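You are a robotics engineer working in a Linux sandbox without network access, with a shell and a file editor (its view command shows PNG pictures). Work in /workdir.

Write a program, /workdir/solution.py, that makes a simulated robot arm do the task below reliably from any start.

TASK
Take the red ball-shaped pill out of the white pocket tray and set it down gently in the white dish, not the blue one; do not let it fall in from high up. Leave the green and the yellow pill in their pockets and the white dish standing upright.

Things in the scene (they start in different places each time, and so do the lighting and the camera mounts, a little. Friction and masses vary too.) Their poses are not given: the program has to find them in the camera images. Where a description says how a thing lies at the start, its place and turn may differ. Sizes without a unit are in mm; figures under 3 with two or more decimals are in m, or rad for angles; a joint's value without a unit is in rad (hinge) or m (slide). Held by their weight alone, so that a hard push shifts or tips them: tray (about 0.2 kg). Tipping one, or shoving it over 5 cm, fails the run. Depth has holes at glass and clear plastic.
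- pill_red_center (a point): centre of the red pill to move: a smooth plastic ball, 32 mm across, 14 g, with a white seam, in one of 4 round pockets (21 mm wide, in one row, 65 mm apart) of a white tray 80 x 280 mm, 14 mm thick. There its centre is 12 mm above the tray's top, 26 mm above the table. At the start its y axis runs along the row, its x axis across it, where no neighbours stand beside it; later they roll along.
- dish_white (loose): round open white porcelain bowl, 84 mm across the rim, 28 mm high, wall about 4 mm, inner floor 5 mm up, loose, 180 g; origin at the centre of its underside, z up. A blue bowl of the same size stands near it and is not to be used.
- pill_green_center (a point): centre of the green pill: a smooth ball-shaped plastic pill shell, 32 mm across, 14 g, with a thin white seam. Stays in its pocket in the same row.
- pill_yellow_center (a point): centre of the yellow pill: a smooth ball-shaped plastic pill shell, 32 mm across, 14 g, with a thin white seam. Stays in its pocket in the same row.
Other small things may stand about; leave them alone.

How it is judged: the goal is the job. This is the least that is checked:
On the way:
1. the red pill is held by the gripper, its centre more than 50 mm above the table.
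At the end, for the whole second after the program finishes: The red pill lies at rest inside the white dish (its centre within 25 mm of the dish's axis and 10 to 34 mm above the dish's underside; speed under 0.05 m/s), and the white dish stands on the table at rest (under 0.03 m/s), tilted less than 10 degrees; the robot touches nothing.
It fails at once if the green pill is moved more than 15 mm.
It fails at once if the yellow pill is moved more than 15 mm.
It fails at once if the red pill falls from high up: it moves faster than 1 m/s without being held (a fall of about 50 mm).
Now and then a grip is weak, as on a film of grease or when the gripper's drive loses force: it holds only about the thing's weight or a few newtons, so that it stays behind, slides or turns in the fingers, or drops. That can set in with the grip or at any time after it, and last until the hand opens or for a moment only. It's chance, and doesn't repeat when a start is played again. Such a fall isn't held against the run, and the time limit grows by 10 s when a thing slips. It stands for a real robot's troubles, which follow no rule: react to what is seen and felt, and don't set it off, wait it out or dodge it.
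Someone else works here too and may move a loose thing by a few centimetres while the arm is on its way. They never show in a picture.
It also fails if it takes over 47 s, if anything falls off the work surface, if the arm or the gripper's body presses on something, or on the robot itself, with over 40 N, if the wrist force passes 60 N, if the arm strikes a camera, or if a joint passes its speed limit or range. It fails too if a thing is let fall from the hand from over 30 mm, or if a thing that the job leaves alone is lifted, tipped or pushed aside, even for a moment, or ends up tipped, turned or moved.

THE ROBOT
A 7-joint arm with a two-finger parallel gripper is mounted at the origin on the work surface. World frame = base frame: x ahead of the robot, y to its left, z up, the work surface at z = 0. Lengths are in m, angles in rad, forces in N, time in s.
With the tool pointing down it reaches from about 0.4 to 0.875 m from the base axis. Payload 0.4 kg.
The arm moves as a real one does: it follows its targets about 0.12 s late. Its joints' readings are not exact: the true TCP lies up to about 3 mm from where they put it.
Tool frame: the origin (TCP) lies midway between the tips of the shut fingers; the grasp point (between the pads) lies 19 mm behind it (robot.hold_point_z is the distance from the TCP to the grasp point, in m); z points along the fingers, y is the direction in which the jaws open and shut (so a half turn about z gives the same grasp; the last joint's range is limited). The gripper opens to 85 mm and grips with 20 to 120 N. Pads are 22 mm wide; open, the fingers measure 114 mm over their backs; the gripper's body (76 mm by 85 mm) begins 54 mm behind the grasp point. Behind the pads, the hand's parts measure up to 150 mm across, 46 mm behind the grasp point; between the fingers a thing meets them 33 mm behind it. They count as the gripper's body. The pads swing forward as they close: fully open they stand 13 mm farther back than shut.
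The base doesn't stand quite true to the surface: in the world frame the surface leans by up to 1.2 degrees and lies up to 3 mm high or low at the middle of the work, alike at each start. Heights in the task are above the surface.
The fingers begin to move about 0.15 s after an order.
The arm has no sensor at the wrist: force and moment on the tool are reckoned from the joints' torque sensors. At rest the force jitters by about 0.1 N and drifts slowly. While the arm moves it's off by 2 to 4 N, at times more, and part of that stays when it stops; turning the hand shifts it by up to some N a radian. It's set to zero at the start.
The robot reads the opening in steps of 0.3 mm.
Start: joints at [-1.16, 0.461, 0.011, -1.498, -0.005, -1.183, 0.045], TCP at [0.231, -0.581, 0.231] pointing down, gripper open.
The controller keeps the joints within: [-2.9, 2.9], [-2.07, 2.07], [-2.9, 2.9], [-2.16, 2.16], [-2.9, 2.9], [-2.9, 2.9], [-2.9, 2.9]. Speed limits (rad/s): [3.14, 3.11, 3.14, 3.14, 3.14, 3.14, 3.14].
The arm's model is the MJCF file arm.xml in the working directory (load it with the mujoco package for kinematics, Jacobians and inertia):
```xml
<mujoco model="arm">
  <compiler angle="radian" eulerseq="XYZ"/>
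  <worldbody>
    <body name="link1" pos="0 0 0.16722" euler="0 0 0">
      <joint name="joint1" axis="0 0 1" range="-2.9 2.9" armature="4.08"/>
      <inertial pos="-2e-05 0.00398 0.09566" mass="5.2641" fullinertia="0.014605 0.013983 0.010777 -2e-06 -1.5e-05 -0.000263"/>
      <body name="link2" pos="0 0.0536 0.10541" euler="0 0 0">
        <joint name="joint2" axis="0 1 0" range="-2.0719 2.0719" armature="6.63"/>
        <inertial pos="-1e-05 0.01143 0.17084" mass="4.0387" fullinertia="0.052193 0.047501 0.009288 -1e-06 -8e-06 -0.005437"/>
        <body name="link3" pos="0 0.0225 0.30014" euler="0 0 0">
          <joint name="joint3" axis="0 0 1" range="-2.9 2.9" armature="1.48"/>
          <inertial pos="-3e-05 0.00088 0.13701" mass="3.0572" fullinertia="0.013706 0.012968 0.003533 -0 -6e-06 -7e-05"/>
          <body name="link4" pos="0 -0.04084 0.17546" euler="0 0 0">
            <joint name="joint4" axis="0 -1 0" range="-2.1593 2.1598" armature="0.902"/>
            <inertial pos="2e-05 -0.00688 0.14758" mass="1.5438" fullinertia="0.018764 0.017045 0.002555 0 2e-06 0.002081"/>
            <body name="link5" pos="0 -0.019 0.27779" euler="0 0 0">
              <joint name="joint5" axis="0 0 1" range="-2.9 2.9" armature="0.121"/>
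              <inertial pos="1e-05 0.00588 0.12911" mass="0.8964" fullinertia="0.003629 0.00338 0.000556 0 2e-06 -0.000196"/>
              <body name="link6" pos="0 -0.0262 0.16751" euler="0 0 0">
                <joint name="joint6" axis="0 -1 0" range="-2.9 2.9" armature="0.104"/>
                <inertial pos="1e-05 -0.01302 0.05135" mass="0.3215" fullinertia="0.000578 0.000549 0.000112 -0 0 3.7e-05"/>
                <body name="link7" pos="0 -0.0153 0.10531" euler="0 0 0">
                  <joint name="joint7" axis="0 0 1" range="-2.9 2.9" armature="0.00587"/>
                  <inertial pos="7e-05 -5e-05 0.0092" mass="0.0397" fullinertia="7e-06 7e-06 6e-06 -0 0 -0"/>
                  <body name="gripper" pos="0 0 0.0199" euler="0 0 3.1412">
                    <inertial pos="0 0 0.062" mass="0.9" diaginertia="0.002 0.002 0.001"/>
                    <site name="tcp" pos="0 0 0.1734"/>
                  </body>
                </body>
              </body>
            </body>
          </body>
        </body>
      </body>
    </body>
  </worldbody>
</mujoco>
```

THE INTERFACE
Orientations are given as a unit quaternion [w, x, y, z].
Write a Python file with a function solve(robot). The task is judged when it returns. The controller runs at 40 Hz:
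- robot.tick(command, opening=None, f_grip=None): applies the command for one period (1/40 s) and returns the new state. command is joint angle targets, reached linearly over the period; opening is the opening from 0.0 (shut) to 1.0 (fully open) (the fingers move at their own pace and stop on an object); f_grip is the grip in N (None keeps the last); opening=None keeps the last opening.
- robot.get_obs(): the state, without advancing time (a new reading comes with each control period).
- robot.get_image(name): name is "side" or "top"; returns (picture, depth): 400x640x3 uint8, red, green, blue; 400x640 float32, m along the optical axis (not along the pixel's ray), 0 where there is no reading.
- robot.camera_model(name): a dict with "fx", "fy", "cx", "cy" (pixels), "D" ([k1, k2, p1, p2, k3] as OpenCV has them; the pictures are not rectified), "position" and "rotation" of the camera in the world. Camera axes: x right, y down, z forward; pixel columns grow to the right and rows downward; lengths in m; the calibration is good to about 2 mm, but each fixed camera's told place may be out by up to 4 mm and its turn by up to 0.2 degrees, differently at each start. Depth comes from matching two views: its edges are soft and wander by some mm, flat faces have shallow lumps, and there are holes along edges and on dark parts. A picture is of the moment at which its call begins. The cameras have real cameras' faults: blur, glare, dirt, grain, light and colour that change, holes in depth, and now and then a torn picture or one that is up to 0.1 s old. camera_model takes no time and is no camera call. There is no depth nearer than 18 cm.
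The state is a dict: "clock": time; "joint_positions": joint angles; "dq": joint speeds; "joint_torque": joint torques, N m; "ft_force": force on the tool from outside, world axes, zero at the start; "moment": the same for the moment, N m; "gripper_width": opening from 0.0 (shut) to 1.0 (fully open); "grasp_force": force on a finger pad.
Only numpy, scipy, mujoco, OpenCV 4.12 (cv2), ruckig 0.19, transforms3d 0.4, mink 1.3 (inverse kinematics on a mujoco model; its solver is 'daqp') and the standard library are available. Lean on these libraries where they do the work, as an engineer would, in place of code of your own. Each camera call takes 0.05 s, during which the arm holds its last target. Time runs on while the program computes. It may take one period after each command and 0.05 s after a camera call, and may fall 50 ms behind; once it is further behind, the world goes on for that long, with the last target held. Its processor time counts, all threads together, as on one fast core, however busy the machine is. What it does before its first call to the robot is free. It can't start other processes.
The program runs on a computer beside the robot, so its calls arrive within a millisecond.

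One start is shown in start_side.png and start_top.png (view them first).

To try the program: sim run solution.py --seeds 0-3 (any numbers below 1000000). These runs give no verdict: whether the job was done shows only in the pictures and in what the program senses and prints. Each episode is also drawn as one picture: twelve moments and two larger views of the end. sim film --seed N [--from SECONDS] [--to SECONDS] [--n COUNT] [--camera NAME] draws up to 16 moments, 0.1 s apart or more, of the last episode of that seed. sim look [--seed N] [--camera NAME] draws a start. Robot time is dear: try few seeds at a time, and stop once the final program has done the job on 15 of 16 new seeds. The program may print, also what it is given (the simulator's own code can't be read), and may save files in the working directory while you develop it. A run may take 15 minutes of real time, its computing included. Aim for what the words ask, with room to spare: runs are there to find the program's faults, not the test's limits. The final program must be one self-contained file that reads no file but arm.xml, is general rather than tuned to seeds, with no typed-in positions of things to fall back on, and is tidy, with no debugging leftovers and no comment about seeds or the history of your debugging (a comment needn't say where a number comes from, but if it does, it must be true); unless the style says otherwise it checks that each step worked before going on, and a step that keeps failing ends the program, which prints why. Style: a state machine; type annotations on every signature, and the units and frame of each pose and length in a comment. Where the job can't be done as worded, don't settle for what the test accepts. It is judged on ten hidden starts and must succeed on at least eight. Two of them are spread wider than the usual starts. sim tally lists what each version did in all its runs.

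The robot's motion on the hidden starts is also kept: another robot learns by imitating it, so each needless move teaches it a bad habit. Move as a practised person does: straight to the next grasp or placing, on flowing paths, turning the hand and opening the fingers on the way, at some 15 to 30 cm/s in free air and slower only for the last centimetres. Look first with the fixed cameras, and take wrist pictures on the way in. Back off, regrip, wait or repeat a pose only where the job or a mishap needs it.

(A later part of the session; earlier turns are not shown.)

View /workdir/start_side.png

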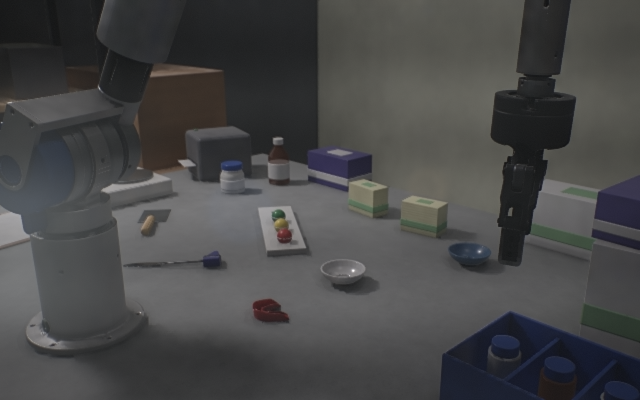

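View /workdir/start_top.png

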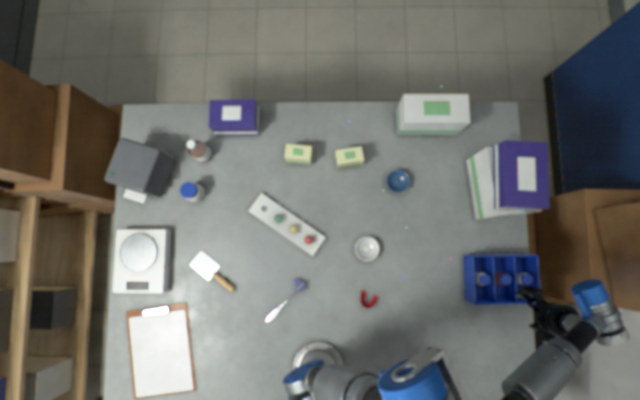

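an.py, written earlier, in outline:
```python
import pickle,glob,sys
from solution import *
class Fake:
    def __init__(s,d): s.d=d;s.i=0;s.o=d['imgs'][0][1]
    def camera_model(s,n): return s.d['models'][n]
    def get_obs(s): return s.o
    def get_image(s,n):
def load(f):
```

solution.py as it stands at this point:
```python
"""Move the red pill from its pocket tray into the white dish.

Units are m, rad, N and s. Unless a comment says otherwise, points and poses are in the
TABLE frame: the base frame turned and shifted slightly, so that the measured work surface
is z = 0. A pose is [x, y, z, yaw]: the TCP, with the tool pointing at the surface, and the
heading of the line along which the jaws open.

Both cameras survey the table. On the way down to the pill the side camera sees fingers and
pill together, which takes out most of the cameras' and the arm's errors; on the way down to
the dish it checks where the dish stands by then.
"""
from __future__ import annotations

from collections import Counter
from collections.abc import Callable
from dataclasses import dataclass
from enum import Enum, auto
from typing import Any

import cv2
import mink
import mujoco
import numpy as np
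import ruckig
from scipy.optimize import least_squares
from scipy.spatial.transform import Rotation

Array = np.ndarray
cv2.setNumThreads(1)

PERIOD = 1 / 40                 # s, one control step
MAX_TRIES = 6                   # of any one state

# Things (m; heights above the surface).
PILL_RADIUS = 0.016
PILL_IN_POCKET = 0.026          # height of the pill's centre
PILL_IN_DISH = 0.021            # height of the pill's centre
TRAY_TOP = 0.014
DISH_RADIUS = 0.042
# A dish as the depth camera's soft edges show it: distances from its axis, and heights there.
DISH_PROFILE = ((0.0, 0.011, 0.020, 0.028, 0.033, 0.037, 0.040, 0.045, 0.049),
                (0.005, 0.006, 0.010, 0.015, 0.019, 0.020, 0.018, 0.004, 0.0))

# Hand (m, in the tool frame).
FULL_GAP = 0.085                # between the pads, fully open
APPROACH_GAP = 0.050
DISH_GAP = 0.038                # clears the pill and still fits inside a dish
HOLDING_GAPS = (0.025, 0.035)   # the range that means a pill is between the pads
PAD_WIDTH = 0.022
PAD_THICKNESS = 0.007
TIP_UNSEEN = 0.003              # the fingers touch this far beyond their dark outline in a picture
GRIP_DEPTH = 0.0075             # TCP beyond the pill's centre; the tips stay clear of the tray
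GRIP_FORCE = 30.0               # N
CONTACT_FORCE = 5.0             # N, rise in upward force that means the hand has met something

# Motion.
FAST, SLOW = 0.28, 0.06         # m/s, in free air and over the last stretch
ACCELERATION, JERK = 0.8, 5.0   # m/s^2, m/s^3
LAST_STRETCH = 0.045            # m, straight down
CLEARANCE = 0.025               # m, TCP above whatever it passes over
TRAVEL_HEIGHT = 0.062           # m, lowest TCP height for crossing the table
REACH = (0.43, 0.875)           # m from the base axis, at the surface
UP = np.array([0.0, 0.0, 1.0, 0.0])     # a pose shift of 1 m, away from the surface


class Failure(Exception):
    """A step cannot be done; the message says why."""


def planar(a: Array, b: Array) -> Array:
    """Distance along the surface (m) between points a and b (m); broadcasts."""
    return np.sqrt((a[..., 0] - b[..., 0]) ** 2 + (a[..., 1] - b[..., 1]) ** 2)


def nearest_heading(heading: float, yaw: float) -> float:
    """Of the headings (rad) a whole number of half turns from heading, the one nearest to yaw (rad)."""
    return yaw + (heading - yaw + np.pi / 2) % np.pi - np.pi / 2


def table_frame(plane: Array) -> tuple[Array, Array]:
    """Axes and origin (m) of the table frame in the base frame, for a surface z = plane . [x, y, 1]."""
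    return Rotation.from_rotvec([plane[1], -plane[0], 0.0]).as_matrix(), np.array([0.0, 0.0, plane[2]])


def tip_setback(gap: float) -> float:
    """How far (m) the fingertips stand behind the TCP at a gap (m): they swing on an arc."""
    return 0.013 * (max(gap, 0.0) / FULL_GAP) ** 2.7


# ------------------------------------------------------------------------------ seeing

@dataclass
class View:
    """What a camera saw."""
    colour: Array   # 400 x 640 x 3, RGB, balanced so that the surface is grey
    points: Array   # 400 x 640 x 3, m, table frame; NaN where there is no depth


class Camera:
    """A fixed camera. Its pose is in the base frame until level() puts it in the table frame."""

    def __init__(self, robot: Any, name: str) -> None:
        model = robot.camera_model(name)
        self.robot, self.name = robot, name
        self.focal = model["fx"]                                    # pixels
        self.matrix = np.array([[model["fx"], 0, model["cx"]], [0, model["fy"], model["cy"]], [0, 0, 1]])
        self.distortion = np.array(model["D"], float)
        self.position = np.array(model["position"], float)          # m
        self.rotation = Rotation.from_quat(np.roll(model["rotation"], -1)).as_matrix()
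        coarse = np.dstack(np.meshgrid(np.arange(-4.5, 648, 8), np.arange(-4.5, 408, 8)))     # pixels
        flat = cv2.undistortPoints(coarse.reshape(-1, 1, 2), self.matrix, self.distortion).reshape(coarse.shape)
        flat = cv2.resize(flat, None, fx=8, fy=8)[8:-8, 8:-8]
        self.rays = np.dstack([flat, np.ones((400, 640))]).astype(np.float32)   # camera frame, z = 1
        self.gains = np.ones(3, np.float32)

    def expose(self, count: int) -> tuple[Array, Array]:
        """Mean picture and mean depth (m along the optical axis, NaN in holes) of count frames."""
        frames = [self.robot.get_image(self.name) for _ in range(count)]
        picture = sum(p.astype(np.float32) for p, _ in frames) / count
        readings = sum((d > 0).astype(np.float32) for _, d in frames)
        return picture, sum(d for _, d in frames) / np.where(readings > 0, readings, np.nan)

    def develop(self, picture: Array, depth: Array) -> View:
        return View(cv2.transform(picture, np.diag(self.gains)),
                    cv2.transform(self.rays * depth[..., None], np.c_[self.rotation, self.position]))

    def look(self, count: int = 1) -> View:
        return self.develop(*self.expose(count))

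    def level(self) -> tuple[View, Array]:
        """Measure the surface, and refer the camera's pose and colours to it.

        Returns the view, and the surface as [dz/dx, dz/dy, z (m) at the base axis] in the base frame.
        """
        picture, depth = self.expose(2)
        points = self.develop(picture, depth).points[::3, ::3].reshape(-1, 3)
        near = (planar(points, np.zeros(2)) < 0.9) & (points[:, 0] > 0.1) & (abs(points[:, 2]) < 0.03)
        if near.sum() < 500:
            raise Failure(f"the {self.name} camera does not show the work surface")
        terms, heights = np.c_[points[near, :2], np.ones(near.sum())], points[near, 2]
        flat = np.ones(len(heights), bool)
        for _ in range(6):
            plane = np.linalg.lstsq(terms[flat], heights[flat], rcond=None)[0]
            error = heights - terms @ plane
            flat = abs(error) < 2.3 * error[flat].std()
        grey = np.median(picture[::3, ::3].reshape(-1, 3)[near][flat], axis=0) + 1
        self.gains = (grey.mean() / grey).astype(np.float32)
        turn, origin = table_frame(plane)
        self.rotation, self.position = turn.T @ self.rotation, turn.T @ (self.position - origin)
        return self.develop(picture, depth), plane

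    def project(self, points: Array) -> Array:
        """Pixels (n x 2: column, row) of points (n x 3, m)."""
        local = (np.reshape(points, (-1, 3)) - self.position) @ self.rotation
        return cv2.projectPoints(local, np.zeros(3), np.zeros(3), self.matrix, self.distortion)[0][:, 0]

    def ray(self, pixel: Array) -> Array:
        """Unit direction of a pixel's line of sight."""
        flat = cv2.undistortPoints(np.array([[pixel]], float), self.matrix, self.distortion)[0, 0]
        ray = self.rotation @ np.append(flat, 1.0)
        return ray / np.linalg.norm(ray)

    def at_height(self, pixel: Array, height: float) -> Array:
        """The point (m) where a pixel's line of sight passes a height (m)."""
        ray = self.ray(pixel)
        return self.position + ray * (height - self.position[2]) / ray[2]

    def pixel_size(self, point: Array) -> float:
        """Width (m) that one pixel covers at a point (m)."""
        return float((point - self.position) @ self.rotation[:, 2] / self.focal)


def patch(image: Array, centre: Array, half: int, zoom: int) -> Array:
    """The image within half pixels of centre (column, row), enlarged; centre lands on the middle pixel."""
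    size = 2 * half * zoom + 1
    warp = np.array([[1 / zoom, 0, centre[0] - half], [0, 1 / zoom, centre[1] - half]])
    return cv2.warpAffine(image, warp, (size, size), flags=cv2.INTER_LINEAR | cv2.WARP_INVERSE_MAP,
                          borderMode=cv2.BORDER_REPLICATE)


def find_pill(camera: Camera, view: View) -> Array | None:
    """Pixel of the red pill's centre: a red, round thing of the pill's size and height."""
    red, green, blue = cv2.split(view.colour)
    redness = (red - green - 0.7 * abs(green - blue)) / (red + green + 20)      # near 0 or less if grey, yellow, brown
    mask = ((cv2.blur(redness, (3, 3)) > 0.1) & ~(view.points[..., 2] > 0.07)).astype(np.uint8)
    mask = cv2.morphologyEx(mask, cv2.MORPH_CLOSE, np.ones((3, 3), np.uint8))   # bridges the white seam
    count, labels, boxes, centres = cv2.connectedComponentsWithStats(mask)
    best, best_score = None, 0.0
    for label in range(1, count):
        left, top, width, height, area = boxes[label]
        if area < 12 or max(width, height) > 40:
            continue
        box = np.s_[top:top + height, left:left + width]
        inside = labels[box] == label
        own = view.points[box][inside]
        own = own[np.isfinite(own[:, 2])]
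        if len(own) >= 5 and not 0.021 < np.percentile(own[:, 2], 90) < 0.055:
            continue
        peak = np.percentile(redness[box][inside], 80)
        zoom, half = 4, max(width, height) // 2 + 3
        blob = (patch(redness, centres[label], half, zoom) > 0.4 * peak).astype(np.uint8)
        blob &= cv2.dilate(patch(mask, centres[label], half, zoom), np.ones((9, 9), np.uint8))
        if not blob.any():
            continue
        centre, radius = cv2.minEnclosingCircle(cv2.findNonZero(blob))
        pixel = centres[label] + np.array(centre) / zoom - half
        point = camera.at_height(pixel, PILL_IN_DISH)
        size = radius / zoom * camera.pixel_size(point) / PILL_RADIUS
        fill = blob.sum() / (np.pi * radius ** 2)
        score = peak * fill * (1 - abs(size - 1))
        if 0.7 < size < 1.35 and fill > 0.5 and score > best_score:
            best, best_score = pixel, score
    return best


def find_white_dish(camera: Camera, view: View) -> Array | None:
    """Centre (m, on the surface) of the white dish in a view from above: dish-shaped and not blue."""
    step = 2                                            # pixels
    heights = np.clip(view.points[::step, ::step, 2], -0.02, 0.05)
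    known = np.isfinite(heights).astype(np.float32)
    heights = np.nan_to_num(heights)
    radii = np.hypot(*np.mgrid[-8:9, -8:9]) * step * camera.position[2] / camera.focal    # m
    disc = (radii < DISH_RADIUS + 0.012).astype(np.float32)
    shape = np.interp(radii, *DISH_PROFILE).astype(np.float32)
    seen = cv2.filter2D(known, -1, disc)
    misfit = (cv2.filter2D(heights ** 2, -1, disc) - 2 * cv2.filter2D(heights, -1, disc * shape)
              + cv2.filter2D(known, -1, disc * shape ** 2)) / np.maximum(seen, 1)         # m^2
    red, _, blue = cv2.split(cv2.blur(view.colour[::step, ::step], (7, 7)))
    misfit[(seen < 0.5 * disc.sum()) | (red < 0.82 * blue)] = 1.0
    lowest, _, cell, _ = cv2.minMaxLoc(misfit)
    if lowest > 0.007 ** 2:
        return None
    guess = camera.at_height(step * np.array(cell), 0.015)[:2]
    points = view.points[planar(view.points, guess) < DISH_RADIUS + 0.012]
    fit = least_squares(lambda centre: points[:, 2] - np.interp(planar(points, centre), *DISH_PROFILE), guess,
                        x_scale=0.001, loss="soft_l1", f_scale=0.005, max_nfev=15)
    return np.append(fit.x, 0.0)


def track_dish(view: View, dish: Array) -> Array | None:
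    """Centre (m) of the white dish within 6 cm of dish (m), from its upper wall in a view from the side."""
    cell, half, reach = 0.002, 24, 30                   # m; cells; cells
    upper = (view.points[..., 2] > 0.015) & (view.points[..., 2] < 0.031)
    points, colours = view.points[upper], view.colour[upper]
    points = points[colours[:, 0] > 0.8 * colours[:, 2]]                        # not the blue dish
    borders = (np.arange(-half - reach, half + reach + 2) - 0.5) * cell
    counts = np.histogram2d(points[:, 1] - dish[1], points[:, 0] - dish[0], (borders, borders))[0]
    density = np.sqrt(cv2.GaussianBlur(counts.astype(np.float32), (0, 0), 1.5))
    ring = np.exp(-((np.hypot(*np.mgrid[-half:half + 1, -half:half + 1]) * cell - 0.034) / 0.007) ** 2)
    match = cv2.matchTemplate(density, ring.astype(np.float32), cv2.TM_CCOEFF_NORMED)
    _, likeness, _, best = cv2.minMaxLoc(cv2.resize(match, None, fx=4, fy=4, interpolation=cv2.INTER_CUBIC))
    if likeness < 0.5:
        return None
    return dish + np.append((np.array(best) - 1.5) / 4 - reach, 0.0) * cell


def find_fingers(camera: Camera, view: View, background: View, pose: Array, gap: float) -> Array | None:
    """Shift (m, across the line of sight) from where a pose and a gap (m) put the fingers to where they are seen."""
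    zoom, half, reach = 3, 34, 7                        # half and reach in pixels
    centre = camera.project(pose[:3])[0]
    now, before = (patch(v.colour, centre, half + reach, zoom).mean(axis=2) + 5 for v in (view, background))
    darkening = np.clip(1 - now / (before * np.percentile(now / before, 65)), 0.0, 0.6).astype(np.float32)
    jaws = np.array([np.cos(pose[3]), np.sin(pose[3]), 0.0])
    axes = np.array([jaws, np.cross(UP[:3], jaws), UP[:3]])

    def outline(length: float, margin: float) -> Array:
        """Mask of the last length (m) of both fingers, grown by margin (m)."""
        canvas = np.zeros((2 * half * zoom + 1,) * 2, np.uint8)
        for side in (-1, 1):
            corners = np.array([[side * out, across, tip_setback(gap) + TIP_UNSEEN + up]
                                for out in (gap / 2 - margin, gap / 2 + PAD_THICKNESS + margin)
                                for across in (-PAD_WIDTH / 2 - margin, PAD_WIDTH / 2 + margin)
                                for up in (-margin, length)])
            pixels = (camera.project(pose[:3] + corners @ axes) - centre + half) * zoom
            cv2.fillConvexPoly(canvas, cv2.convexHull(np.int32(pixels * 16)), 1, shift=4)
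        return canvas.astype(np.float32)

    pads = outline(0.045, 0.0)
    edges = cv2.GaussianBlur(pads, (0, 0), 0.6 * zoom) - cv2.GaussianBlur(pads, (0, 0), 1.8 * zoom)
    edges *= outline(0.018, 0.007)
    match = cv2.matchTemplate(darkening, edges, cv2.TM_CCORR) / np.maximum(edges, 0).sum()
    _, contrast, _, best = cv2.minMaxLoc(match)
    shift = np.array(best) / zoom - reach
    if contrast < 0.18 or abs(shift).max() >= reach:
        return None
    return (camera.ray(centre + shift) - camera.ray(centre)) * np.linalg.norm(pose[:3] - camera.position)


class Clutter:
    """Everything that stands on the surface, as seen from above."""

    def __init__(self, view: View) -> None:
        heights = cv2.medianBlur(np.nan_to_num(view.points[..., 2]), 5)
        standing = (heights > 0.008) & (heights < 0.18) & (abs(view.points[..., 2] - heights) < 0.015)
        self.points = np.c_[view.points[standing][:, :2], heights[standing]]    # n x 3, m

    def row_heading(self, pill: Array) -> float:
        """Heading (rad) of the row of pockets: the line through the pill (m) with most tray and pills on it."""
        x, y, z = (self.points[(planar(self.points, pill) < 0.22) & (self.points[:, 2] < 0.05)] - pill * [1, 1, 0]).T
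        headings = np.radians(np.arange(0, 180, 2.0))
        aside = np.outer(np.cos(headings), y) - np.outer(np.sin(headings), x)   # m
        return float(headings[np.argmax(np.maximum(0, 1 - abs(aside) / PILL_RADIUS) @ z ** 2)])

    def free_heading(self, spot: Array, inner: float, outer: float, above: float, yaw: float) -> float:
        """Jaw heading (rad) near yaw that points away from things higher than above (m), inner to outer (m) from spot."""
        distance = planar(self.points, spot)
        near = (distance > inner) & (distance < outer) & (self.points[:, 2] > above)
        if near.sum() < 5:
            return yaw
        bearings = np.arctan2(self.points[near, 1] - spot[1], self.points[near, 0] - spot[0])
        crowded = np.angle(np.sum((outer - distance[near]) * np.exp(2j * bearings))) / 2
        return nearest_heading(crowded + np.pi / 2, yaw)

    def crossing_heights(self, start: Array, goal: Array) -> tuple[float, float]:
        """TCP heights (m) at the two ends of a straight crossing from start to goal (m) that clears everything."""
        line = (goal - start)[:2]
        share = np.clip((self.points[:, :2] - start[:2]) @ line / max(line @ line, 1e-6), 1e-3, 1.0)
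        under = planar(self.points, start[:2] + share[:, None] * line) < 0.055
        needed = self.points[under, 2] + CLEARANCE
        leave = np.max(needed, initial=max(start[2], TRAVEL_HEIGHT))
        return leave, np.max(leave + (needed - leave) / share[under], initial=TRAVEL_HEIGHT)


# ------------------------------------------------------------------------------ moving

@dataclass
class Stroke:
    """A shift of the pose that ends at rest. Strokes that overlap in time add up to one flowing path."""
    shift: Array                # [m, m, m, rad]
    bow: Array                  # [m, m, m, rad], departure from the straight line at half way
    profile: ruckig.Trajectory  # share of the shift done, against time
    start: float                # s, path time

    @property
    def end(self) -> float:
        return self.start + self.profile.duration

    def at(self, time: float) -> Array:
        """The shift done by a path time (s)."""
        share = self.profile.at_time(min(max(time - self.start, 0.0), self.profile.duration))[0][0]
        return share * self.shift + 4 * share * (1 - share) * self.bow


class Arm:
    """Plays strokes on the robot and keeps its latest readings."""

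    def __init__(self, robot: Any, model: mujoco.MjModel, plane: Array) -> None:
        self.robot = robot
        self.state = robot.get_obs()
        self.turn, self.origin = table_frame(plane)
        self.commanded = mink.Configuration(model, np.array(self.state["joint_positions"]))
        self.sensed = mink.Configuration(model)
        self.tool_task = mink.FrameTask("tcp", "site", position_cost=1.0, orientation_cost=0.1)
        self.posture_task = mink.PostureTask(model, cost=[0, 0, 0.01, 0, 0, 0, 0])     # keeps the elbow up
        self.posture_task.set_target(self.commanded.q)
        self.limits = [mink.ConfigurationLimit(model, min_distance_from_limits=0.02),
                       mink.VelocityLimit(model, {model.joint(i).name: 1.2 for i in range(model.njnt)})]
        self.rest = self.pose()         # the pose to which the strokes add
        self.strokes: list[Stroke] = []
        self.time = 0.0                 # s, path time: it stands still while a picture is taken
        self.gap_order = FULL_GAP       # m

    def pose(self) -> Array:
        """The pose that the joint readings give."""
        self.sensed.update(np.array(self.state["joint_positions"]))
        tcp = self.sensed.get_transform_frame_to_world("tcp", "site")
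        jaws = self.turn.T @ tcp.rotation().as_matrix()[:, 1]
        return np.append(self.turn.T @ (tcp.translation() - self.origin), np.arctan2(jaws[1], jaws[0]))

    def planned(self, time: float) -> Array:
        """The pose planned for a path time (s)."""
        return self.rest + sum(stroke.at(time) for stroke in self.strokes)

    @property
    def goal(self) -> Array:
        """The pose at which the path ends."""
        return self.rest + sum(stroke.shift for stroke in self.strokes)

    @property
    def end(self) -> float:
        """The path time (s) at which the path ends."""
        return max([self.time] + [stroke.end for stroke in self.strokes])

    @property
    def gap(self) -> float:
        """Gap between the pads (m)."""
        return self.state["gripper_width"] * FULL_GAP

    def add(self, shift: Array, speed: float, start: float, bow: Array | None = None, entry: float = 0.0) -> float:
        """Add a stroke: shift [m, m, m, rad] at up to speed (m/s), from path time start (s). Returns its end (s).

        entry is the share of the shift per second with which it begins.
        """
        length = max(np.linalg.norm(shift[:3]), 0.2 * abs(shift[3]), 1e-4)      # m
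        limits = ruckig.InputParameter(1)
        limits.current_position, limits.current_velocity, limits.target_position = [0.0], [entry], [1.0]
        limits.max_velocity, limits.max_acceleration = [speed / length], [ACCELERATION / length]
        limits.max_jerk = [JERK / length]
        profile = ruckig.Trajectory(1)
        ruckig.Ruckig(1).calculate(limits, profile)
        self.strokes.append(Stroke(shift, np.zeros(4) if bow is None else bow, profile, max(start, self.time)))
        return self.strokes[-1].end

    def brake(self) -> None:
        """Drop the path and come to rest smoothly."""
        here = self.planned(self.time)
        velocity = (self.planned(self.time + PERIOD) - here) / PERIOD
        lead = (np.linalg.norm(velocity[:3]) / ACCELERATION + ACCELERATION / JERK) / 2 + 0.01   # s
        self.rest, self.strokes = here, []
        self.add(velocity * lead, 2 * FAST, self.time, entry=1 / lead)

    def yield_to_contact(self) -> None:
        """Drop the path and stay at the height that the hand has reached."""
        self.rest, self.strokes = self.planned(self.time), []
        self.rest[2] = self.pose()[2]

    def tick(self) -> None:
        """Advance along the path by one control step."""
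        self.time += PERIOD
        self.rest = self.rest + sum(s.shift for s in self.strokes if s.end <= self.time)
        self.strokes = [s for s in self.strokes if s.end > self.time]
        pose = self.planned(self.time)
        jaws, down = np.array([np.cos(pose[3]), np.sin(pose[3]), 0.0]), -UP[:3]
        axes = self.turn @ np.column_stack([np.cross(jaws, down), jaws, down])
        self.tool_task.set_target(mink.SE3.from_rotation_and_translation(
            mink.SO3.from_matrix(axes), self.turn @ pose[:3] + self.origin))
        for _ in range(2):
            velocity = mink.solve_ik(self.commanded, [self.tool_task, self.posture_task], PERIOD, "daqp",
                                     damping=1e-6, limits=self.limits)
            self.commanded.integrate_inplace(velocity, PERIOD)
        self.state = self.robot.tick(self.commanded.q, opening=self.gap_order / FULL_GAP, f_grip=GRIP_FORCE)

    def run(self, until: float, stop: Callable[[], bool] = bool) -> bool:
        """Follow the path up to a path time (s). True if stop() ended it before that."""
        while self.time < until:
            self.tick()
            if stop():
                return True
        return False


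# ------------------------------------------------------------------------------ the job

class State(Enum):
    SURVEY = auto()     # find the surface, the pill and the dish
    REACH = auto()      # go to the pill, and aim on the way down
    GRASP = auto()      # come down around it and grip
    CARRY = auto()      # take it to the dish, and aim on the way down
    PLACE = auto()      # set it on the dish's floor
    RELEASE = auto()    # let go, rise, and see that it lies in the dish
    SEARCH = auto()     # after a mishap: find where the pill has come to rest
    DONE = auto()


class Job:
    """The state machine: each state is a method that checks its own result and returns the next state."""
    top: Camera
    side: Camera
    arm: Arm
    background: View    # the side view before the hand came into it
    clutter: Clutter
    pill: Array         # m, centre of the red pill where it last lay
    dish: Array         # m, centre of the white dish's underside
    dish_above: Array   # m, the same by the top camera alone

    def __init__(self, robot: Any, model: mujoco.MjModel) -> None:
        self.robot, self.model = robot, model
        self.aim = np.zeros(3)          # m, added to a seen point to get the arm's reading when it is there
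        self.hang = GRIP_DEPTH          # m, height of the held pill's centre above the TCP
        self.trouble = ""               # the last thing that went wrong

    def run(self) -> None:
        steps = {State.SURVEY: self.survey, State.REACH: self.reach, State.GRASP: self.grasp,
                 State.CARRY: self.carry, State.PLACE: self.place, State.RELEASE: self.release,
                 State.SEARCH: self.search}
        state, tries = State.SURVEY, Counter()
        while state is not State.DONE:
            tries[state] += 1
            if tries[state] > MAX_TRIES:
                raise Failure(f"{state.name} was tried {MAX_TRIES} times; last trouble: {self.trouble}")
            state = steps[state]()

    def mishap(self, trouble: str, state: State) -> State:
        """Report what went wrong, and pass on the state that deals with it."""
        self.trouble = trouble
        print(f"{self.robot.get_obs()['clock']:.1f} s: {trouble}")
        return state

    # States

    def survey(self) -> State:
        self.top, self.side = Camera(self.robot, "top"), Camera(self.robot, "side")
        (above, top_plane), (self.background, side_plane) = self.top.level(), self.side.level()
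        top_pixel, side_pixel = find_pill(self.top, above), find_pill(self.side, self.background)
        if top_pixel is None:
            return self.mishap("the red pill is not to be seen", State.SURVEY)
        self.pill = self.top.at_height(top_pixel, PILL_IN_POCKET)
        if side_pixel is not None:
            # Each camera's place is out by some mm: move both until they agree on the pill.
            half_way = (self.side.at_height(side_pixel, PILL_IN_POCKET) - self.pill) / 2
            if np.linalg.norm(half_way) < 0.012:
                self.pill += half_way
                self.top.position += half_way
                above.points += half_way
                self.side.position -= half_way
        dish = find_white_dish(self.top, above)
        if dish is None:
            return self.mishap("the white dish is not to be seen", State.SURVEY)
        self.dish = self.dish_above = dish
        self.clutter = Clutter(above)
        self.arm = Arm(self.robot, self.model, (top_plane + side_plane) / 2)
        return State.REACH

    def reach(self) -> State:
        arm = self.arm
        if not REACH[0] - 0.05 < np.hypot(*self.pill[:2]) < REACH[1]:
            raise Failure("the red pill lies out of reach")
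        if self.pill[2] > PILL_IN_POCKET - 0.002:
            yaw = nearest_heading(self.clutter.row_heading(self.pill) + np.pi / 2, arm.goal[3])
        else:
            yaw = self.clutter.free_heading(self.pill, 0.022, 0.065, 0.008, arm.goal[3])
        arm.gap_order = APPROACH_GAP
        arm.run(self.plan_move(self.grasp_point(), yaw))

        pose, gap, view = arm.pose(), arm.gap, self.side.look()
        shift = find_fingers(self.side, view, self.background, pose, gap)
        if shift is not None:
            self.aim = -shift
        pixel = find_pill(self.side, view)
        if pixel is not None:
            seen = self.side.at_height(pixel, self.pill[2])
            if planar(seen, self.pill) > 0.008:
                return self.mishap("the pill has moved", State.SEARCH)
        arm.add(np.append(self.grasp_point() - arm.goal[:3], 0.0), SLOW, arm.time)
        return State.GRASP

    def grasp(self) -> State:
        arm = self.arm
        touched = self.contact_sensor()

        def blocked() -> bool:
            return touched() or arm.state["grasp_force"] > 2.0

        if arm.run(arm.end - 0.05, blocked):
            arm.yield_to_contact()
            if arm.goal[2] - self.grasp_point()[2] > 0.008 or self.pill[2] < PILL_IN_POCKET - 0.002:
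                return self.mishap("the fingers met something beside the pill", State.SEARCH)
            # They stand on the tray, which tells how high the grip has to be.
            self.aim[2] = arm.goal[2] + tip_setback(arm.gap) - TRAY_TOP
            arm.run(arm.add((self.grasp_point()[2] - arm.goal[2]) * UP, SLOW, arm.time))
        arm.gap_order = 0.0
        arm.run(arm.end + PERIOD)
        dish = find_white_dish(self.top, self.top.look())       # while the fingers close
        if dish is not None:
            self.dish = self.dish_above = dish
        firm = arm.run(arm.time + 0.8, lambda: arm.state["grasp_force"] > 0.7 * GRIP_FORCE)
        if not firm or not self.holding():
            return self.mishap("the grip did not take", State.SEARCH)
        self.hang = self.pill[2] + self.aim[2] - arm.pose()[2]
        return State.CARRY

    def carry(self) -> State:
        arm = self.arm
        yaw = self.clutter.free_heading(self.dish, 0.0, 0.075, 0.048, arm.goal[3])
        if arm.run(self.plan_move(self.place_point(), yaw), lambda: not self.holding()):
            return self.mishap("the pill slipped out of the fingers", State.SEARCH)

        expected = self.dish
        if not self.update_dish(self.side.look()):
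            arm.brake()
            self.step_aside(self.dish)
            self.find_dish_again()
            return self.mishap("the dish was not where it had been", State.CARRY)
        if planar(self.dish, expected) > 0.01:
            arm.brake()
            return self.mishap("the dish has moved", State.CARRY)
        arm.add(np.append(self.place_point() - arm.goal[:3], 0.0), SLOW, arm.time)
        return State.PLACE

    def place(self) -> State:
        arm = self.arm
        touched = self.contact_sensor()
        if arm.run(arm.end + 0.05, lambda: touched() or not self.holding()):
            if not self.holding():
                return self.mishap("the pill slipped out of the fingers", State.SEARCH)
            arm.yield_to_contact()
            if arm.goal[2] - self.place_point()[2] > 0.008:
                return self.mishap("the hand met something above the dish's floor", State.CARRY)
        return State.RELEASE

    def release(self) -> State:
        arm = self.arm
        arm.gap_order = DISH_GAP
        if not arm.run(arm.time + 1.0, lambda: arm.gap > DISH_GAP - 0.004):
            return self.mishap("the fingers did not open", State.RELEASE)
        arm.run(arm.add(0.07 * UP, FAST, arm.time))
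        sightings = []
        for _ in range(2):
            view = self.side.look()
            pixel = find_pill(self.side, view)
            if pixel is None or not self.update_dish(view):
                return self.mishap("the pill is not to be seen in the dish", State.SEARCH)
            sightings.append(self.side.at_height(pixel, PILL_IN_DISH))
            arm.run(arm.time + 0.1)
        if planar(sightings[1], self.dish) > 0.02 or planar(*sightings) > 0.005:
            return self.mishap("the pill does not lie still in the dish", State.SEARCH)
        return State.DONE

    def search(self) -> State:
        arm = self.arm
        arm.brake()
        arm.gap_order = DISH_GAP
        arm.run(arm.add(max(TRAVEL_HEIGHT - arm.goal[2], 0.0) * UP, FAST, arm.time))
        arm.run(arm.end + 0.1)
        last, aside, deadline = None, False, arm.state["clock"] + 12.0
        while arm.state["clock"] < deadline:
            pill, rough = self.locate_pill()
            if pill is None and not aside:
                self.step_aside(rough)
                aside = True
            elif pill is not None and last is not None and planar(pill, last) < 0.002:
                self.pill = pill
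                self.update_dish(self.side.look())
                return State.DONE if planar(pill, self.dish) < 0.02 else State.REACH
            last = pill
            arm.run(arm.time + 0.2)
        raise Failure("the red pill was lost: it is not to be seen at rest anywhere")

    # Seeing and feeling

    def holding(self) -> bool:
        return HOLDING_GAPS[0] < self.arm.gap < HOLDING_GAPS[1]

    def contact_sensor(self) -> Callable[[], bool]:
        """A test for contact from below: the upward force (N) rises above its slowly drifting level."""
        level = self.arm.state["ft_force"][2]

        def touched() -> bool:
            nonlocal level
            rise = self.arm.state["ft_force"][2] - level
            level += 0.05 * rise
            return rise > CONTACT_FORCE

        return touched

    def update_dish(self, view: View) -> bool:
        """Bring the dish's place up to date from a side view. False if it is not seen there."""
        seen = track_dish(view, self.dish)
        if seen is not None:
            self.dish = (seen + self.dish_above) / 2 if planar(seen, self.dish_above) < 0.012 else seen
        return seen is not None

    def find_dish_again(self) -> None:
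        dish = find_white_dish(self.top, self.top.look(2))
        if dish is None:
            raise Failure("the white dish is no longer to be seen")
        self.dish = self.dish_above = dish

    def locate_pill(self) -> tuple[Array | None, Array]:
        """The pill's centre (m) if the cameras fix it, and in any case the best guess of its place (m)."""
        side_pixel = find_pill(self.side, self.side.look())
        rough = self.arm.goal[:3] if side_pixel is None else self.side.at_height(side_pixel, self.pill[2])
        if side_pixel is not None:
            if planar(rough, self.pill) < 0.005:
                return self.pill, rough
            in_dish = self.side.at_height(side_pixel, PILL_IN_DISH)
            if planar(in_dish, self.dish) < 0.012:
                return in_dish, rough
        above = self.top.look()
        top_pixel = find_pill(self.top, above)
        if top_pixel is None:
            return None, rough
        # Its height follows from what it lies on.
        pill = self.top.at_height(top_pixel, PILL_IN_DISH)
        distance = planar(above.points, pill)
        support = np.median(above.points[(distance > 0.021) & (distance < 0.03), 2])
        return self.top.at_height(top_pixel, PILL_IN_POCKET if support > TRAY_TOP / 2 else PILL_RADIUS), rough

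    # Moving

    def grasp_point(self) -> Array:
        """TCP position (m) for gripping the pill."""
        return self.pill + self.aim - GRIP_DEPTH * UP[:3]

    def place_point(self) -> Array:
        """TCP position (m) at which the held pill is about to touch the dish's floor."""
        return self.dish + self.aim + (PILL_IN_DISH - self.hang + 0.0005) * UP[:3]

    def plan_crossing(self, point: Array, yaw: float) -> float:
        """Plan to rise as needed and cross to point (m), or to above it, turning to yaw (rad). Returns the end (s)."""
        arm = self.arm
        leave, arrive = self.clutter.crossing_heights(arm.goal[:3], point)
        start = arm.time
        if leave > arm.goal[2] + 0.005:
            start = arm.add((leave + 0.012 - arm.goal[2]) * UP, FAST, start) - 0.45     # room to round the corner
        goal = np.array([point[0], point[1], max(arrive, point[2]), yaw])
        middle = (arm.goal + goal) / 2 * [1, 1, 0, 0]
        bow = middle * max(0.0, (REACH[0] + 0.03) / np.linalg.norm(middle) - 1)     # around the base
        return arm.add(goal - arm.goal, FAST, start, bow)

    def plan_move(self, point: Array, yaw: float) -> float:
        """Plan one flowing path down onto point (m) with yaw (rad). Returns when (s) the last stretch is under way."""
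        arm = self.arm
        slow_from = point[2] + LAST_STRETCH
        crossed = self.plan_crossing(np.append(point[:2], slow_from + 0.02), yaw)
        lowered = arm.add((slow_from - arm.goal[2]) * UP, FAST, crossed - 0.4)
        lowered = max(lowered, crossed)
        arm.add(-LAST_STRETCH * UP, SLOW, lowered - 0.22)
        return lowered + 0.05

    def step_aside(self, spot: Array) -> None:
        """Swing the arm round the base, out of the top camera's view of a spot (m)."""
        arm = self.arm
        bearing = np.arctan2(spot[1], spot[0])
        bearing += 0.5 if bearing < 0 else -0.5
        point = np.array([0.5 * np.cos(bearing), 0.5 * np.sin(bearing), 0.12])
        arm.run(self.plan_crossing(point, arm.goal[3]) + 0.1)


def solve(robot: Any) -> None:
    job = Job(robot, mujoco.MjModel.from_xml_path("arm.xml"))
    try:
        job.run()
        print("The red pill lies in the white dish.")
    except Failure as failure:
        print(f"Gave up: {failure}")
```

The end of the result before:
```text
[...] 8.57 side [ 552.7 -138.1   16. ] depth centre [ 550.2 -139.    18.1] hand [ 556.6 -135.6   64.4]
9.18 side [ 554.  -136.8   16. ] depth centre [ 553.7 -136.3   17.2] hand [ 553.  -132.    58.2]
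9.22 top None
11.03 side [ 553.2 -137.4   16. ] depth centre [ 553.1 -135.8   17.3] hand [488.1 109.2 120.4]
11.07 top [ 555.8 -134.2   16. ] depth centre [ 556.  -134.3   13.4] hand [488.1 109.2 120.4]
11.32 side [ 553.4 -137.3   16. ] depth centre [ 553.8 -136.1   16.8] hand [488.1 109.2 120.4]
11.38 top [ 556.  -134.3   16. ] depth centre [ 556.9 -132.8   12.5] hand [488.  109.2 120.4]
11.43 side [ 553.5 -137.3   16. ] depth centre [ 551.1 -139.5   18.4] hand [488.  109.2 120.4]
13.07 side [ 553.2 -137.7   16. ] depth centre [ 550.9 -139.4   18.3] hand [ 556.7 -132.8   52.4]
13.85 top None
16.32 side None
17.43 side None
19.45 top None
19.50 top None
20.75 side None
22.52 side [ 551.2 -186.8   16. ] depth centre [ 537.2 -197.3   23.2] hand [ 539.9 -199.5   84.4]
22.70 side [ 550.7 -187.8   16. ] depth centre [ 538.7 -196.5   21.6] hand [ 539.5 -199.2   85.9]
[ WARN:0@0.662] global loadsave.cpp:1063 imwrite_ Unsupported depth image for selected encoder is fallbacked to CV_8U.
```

```bash
cd /workdir; sim film --seed 2 --from 13.9 --to 15.4 --n 6 --camera side; sim tally; cat > t6.py <<'E'
from an import *
import solution,re
src=open('solution.py').read().replace("    if likeness < 0.5:","    print(' like %.2f'%likeness,end='')\n    if likeness < 0.5:").replace("    if lowest > 0.007 ** 2:","    print(' misfit %.1f'%(1e3*lowest**.5),end='')\n    if lowest > 0.007 ** 2:")
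exec(src,solution.__dict__)
for f in sorted(glob.glob('data/[vd]1_*')):
    d,r,j=load(f);print(f)
    while r.i<len(d['imgs']):
        n=d['imgs'][r.i][0];v=getattr(j,n).look()
        if n=='top': solution.find_white_dish(j.top,v)
        else: solution.track_dish(v,j.dish)
    print('\n false:',end='')
    for p in (j.pill,j.pill+[0,.06,0],j.pill-[0,.06,0],np.array([.7,0,0]),np.array([.7,-.1,0]),np.array([.25,-.2,0])): solution.track_dish(v,p)
    print()
    for q,op,o in d['log'][::60][:4]:
        j.arm.state=o;p=j.arm.pose();print(q.round(2),round(p[3],2),round(np.arctan2(p[1],p[0]),2))
E
python t6.py
```

```text
picture: /workdir/pics/part_0_2.png
version 1, grab.py: 6 runs, on seeds 0-5; peak wrist force 0 N, highest fall 0 mm, largest shift of a thing to be left alone 0 mm
version 2, exp.py: 3 runs, on seeds 0-2; peak wrist force 11 N, highest fall 0 mm, largest shift of a thing to be left alone 2 mm
version 3, dev.py: 4 runs, on seeds 0-3; peak wrist force 4 N, highest fall 1 mm, largest shift of a thing to be left alone 5 mm
version 4, dev.py: 4 runs, on seeds 0-3; peak wrist force 10 N, highest fall 44 mm, largest shift of a thing to be left alone 4 mm
The program as it stands hasn't run.
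 misfit 4.2data/d1_111.pkl
 like 0.84 misfit 5.1 like 0.85 misfit 5.1 like 0.87 misfit 5.0 like 0.85 misfit 4.9 like 0.85 misfit 5.1 like 0.87 misfit 5.5 like 0.83 misfit 4.8 like 0.86 misfit 5.1 like 0.85 misfit 5.1 like 0.86 misfit 5.3 like 0.87 like 0.86 misfit 5.5 like 0.84 like 0.60 like 0.62
 false: like 0.17 like 0.43 like 0.01 like 0.27 like 0.75 like 0.38
[-1.15  0.47  0.01 -1.49 -0.02 -1.2   0.06] -2.76 -1.2
[-0.55  0.3   0.01 -1.9  -0.01 -0.96  0.76] -2.86 -0.67
[ 0.14  0.62  0.01 -1.61  0.   -0.93  1.57] -2.98 0.08
[ 0.17  0.74  0.01 -1.57  0.   -0.85  1.61] -3.0 0.15
 misfit 3.8data/d1_129.pkl
 like 0.80 misfit 4.9 like 0.83 misfit 7.5 like 0.81 misfit 6.9 like 0.80 like 0.79 like 0.81 misfit 6.8 like 0.78 misfit 4.5 like 0.77 misfit 5.5 like 0.82 like 0.83 misfit 6.9 like 0.84 like 0.85 misfit 5.3 misfit 5.1 like 0.84 like 0.60 like 0.58
 false: like 0.29 like 0.29 like 0.34 like 0.43 like 0.26 like 0.00
[-1.15  0.46  0.01 -1.5  -0.02 -1.19  0.06] -2.76 -1.2
[-0.55  0.24  0.01 -1.97 -0.02 -0.94  0.73] -2.83 -0.68
[ 0.22  0.52  0.01 -1.76 -0.   -0.88  1.59] -2.91 0.14
[ 0.29  0.68  0.01 -1.7  -0.   -0.79  1.67] -2.93 0.26
 misfit 4.0data/d1_707.pkl
 like 0.83 misfit 5.1 like 0.84 like 0.84 like 0.82 like 0.84 misfit 4.9 like 0.83 like 0.64 like 0.62
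 false: like 0.32 like 0.39 like 0.32 like 0.32 like 0.43 like 0.25
[-1.15  0.47  0.01 -1.49 -0.02 -1.2   0.06] -2.76 -1.2
[-0.57  0.25  0.01 -1.98 -0.01 -0.93  1.03] -3.12 -0.69
[ 0.19  0.46  0.01 -1.94  0.   -0.76  2.19] 2.74 0.14
[ 0.19  0.5   0.01 -1.95  0.   -0.72  2.19] 2.72 0.16
 misfit 4.2data/v1_111.pkl
 like 0.84 misfit 5.1 like 0.86 like 0.60 like 0.62 like 0.55 like 0.60 like 0.55
 false: like 0.25 like 0.30 like 0.01 like 0.26 like 0.37 like 0.42
[-1.15  0.47  0.01 -1.49 -0.02 -1.2   0.06] -2.76 -1.2
[-0.55  0.3   0.01 -1.9  -0.01 -0.96  0.76] -2.86 -0.67
[ 0.14  0.62  0.01 -1.61  0.   -0.93  1.57] -2.98 0.08
[ 0.17  0.74  0.01 -1.57  0.   -0.85  1.61] -3.0 0.15
 misfit 3.8data/v1_129.pkl
 like 0.80 misfit 4.9 like 0.83 like 0.59 like 0.54
 false: like 0.34 like 0.94 like 0.34 like 0.43 like 0.29 like 0.00
[-1.15  0.46  0.01 -1.5  -0.02 -1.19  0.06] -2.76 -1.2
[-0.55  0.24  0.01 -1.97 -0.02 -0.94  0.73] -2.83 -0.68
[ 0.22  0.52  0.01 -1.76 -0.   -0.88  1.59] -2.91 0.14
[ 0.29  0.68  0.01 -1.7  -0.   -0.79  1.67] -2.93 0.26
 misfit 4.0data/v1_707.pkl
 like 0.83 misfit 5.1 like 0.83 like 0.61 like 0.62
 false: like 0.30 like 0.35 like 0.30 like 0.33 like 0.36 like 0.27
[-1.15  0.47  0.01 -1.49 -0.02 -1.2   0.06] -2.76 -1.2
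[-0.57  0.25  0.01 -1.98 -0.01 -0.93  1.03] -3.12 -0.69
[ 0.19  0.46  0.01 -1.94  0.   -0.76  2.19] 2.74 0.14
[ 0.19  0.5   0.01 -1.95  0.   -0.71  2.19] 2.72 0.16
 misfit 3.5data/v1_844.pkl
 like 0.81 misfit 4.8 like 0.79 like 0.58 like 0.54
 false: like 0.39 like 0.42 like 0.39 like 0.46 like 0.54 like 0.29
[-1.15  0.47  0.01 -1.49 -0.02 -1.19  0.06] -2.76 -1.2
[-0.55  0.29  0.01 -1.92 -0.01 -0.95  0.84] -2.93 -0.67
[ 0.15  0.6   0.01 -1.65 -0.   -0.91  1.76] 3.13 0.09
[ 0.17  0.7   0.01 -1.64 -0.   -0.81  1.79] 3.11 0.14
```

View /workdir/pics/part_0_2.png

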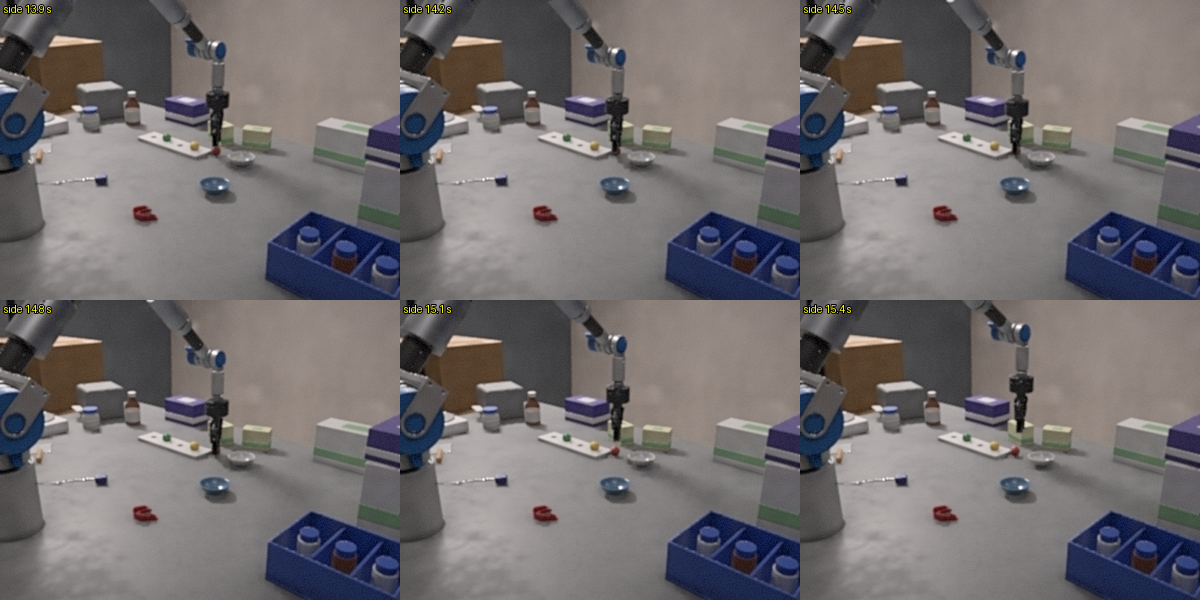

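```bash
cd /workdir; cat > t7.py <<'E'
from an import *
np.set_printoptions(suppress=True,precision=1,linewidth=150)
def shift(a,b,px,half):
    A=patch(a.astype('f4'),px,half,4);B=patch(b.astype('f4'),px,half+4,4)
    m=cv2.matchTemplate(B,A,cv2.TM_CCOEFF_NORMED);return np.array(cv2.minMaxLoc(m)[3])/4-4
for f in sorted(glob.glob(sys.argv[1])):
    d,r,j=load(f);h=j.clutter.row_heading(j.pill);u=np.array([np.cos(h),np.sin(h),0])
    S=[x for x in d['imgs'] if x[0]=='side'];print(f,np.degrees(h))
    for k in(-2,-1,1,2):
        p=j.pill+k*.065*u
        if not (j.clutter.points[planar(j.clutter.points,p)<.01,2]>.028).any(): continue
        px=j.side.project(p)[0];print('  pill',k,[(j.side.at_height(px+shift(S[0][2][0],s[2][0],px,8),.026)-p)[:2]*1e3 for s in S[2:6]])
    if len(sys.argv)>2:
      i0=[i for i,(q,op,o) in enumerate(d['log']) if o['grasp_force']>20][0]
      j.arm.state=d['log'][i0][2];j.arm.state=dict(j.arm.state,joint_positions=d['log'][i0][0]);g=j.arm.pose()
      for q,op,o in d['log'][i0-4:i0+20]:
        j.arm.state=o;p=j.arm.pose();j.arm.state=dict(o,joint_positions=q);c=j.arm.pose();print('    %.3f'%o['clock'],(c-g)[:3]*1e3,(p-g)[:3]*1e3,o['ft_force'],'%.1f %.1f'%(o['gripper_width']*85,o['grasp_force']),(q-o['joint_positions'])*1e3)
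E
python t7.py 'data/v1_*'; python t7.py 'data/v1_1*' 1
```

```text
data/v1_111.pkl 98.0
  pill 1 [array([0., 0.]), array([2.2, 0.5]), array([2.2, 0.5]), array([2.2, 0.5])]
  pill 2 [array([0., 0.]), array([ 0.4, -0.5]), array([ 0.4, -0.5]), array([ 0.4, -0.5])]
data/v1_129.pkl 102.0
  pill -2 [array([0., 0.]), array([0., 0.]), array([0., 0.]), array([0., 0.])]
  pill -1 [array([0., 0.]), array([0., 0.]), array([0., 0.]), array([0., 0.])]
data/v1_707.pkl 66.0
  pill -1 [array([0., 0.]), array([ 0.4, -0.4]), array([0., 0.]), array([0., 0.])]
  pill 1 [array([-2. , -3.2]), array([0.8, 1.8]), array([0.8, 1.8]), array([0.8, 1.8])]
data/v1_844.pkl 88.0
  pill -1 [array([ 0.4, -0.4]), array([ 0.4, -0.4]), array([ 0.4, -0.4]), array([ 0.4, -0.4])]
  pill 1 [array([-1.3, -1.4]), array([ 0., -0.]), array([ 0., -0.]), array([ 0., -0.])]
data/v1_111.pkl 98.0
  pill 1 [array([0., 0.]), array([2.2, 0.5]), array([2.2, 0.5]), array([2.2, 0.5])]
  pill 2 [array([0., 0.]), array([ 0.4, -0.5]), array([ 0.4, -0.5]), array([ 0.4, -0.5])]
    4.625 [ 0. -0. -0.] [0.7 1.3 0.3] [-0.5 -0.4  0.3] 44.2 0.0 [-1.6 -0.5 -0.1 -1.9 -0.2  0.4 -0.2]
    4.650 [ 0. -0.  0.] [0.7 1.2 0.3] [-1.5 -0.8  0.3] 40.4 0.2 [-1.6 -0.5 -0.  -1.9 -0.2  0.4 -0.2]
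    4.675 [0. 0. 0.] [0.8 1.3 0.3] [-1.  -0.3  0.5] 36.7 0.2 [-1.6 -0.4 -0.1 -2.  -0.2  0.4 -0.2]
    4.700 [ 0. -0.  0.] [0.7 1.3 0.3] [-1.4 -0.3  0.4] 33.2 0.2 [-1.6 -0.5 -0.1 -1.9 -0.2  0.4 -0.2]
    4.725 [0. 0. 0.] [0.8 1.2 0.3] [-1.4 -0.3  0.5] 29.8 33.1 [-1.6 -0.5 -0.  -1.9 -0.2  0.3 -0.2]
    4.750 [-0.  0.  0.] [0.7 1.3 0.3] [-1.   0.1  0.8] 29.8 29.6 [-1.6 -0.5 -0.1 -1.9 -0.2  0.3 -0.2]
    4.775 [-0.  -0.   0.1] [0.7 1.2 0.3] [-1.2  0.   1. ] 29.8 29.6 [-1.6 -0.6 -0.  -1.9 -0.2  0.2 -0.2]
    4.800 [-0.  -0.   0.4] [0.7 1.3 0.3] [-1.   0.1  0.9] 29.8 29.6 [-1.6 -1.  -0.1 -1.8 -0.2 -0.2 -0.2]
    4.825 [-0.  -0.   0.8] [0.7 1.3 0.3] [-1.1  0.   0.8] 29.8 29.6 [-1.6 -1.6 -0.1 -1.7 -0.2 -1.  -0.2]
    4.850 [-0.  -0.   1.6] [0.7 1.3 0.3] [-1.  -0.1  0.8] 29.8 29.6 [-1.6 -2.7 -0.1 -1.4 -0.2 -2.4 -0.2]
    4.875 [-0.  -0.   2.8] [0.8 1.2 0.3] [-1.1  0.3  1. ] 29.8 29.6 [-1.5 -4.4 -0.1 -1.1 -0.2 -4.4 -0.2]
    4.900 [-0.  -0.   4.5] [0.8 1.1 0.3] [-1.3  0.2  1.2] 29.8 29.6 [-1.4 -6.7 -0.1 -0.6 -0.1 -7.2 -0. ]
    4.925 [-0.  -0.   6.5] [0.8 1.  0.3] [-0.9  0.2  0.7] 29.8 29.6 [ -1.3  -9.5  -0.1   0.   -0.1 -10.6  -0. ]
    4.950 [-0. -0.  9.] [0.5 0.8 0.3] [ 0.  -0.4  0.1] 29.8 29.6 [ -1.1 -12.9  -0.1   0.9  -0.  -13.7  -0. ]
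    4.975 [-0.  -0.  11.7] [-0.2  0.6  0.4] [-0.  -0.2 -0.6] 29.8 29.6 [ -1.  -16.6  -0.1   1.8  -0.  -16.1  -0.1]
    5.000 [-0.  -0.  14.7] [-1.   0.3  0.7] [-0.8 -0.5 -0.8] 29.8 29.6 [ -0.8 -20.   -0.1   2.9   0.  -18.1  -0.1]
    5.025 [-0.  -0.  17.8] [-1.7  0.1  1.7] [ 0.4  0.5 -1.1] 29.8 29.6 [ -0.7 -22.7  -0.1   4.    0.  -19.8  -0.1]
    5.050 [-0.  -0.  20.9] [-2.3 -0.1  3.1] [-0.4  0.7 -1.1] 29.8 29.6 [ -0.6 -24.7  -0.1   5.2   0.1 -21.2  -0.1]
    5.075 [-0. -0. 24.] [-2.8 -0.3  5.2] [-0.4  0.  -1.8] 29.8 29.6 [ -0.5 -25.7  -0.1   6.4   0.1 -22.3  -0.1]
    5.100 [-0.  -0.1 27.1] [-3.3 -0.4  7.7] [ 0.7  1.1 -1.2] 29.8 29.6 [ -0.4 -25.9  -0.1   7.6   0.2 -22.9  -0.2]
    5.125 [-0.1 -0.2 29.9] [-3.7 -0.6 10.5] [ 0.2  0.7 -0.7] 29.8 29.6 [ -0.6 -25.4  -0.1   8.5   0.2 -22.7  -0.4]
    5.150 [-0.2 -0.6 32.5] [-3.8 -0.7 13.8] [-0.5  0.8 -0.7] 29.8 29.6 [ -1.1 -24.3  -0.1   8.6   0.2 -21.9  -0.9]
    5.175 [-0.3 -1.2 34.8] [-3.7 -0.7 17.3] [-1.   0.4 -1.3] 29.8 29.6 [ -1.9 -22.8  -0.1   7.9   0.3 -20.6  -1.7]
    5.200 [-0.6 -2.2 36.7] [-3.2 -0.8 20.9] [ 0.1  1.  -0.9] 29.8 29.6 [ -3.2 -20.9  -0.    6.2   0.3 -18.7  -2.8]
data/v1_129.pkl 102.0
  pill -2 [array([0., 0.]), array([0., 0.]), array([0., 0.]), array([0., 0.])]
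  pill -1 [array([0., 0.]), array([0., 0.]), array([0., 0.]), array([0., 0.])]
    4.725 [0. 0. 0.] [-0.2  0.  -0.3] [-0.3  0.1 -0.4] 44.2 0.0 [ 0.  -0.5 -0.1 -0.1 -0.3  0.3 -0. ]
    4.750 [0. 0. 0.] [-0.2  0.  -0.3] [-0.4 -0.1 -0.3] 40.4 0.0 [ 0.  -0.6 -0.1 -0.  -0.3  0.3  0. ]
    4.775 [0. 0. 0.] [-0.2  0.1 -0.3] [-1.5 -0.1  0. ] 36.7 0.4 [-0.  -0.5 -0.1 -0.1 -0.3  0.3  0. ]
    4.800 [0. 0. 0.] [-0.2  0.  -0.3] [-0.5  0.2 -0.4] 33.2 0.1 [ 0.  -0.6 -0.1 -0.  -0.3  0.2  0. ]
    4.825 [0. 0. 0.] [-0.2  0.  -0.3] [-2.1  0.1  1.5] 29.8 33.2 [-0.  -0.5 -0.  -0.  -0.3  0.4  0. ]
    4.850 [-0.  0.  0.] [-0.2  0.1 -0.3] [-1.3  0.3  1. ] 29.8 29.5 [-0.  -0.5 -0.1 -0.  -0.3  0.3  0. ]
    4.875 [-0.  -0.   0.1] [-0.2  0.1 -0.3] [-1.4  0.3  1.1] 29.8 29.5 [ 0.  -0.7 -0.1 -0.  -0.3  0.1  0. ]
    4.900 [-0.  -0.   0.4] [-0.2  0.1 -0.3] [-1.6  0.1  1.1] 29.8 29.5 [-0.  -1.  -0.1  0.1 -0.3 -0.3 -0. ]
    4.925 [-0.  -0.   0.8] [-0.2  0.  -0.3] [-1.4  0.4  1. ] 29.8 29.5 [-0.  -1.8 -0.1  0.2 -0.3 -1.2  0. ]
    4.950 [-0.  -0.   1.6] [-0.2  0.  -0.3] [-1.6  0.2  1.2] 29.8 29.5 [-0.  -2.9 -0.1  0.5 -0.2 -2.7 -0. ]
    4.975 [-0.  -0.   2.8] [-0.2  0.1 -0.3] [-1.4  0.3  1.1] 29.8 29.5 [-0.1 -4.7 -0.1  0.8 -0.2 -4.7 -0. ]
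    5.000 [-0.  -0.   4.5] [-0.2  0.1 -0.3] [-1.6  0.2  0.8] 29.8 29.5 [-0.  -7.2 -0.1  1.3 -0.2 -7.7 -0.1]
    5.025 [-0.  -0.   6.6] [-0.3  0.  -0.3] [-0.3  0.3  0.6] 29.8 29.5 [ -0.1 -10.3  -0.1   1.9  -0.1 -11.2  -0.1]
    5.050 [-0.  -0.   9.1] [-0.7 -0.1 -0.3] [ 0.5  0.4 -0.5] 29.8 29.6 [ -0.1 -14.   -0.1   2.8  -0.1 -14.5  -0.1]
    5.075 [-0.  -0.  11.9] [-1.3 -0.3 -0.2] [ 1.4 -0.2 -1.3] 29.8 29.6 [ -0.1 -18.   -0.1   3.8  -0.  -17.1  -0.2]
    5.100 [-0. -0. 15.] [-2.1 -0.6  0.3] [ 1.  -0.5 -1.5] 29.8 29.6 [ -0.1 -21.6  -0.1   5.    0.  -19.4  -0.2]
    5.125 [-0.  -0.  18.2] [-2.8 -0.7  1.4] [ 0.7 -0.3 -2.3] 29.8 29.6 [ -0.2 -24.5  -0.1   6.2   0.1 -21.5  -0.3]
    5.150 [-0.  -0.  21.5] [-3.4 -0.9  2.9] [ 0.2 -0.6 -3.2] 29.8 29.6 [ -0.2 -26.7  -0.1   7.5   0.2 -23.3  -0.3]
    5.175 [-0.  -0.  24.8] [-4.  -1.1  5.1] [ 0.4 -0.3 -4.4] 29.8 29.6 [ -0.3 -27.8  -0.1   8.8   0.3 -24.6  -0.4]
    5.200 [-0.  -0.  28.1] [-4.4 -1.3  7.8] [-0.6 -0.3 -3.4] 29.8 29.6 [ -0.3 -28.2  -0.1   9.9   0.3 -25.3  -0.4]
    5.225 [-0.  -0.1 31.2] [-4.5 -1.3 11. ] [-0.3 -0.1 -3.7] 29.8 29.6 [ -0.5 -27.7  -0.1  10.4   0.3 -25.4  -0.6]
    5.250 [-0.  -0.3 34. ] [-4.2 -1.2 14.6] [-0.9 -0.2 -2.8] 29.8 29.6 [ -0.8 -26.6  -0.1  10.1   0.4 -25.1  -1. ]
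    5.275 [-0.1 -0.8 36.6] [-3.7 -1.  18.5] [-1.  -0.4 -2.6] 29.8 29.6 [ -1.6 -24.9  -0.1   9.2   0.4 -24.1  -1.7]
    5.300 [-0.2 -1.5 38.8] [-3.  -0.8 22.4] [-0.1 -0.7 -1.7] 29.8 29.6 [ -2.7 -22.8  -0.1   7.7   0.5 -22.5  -2.9]
```

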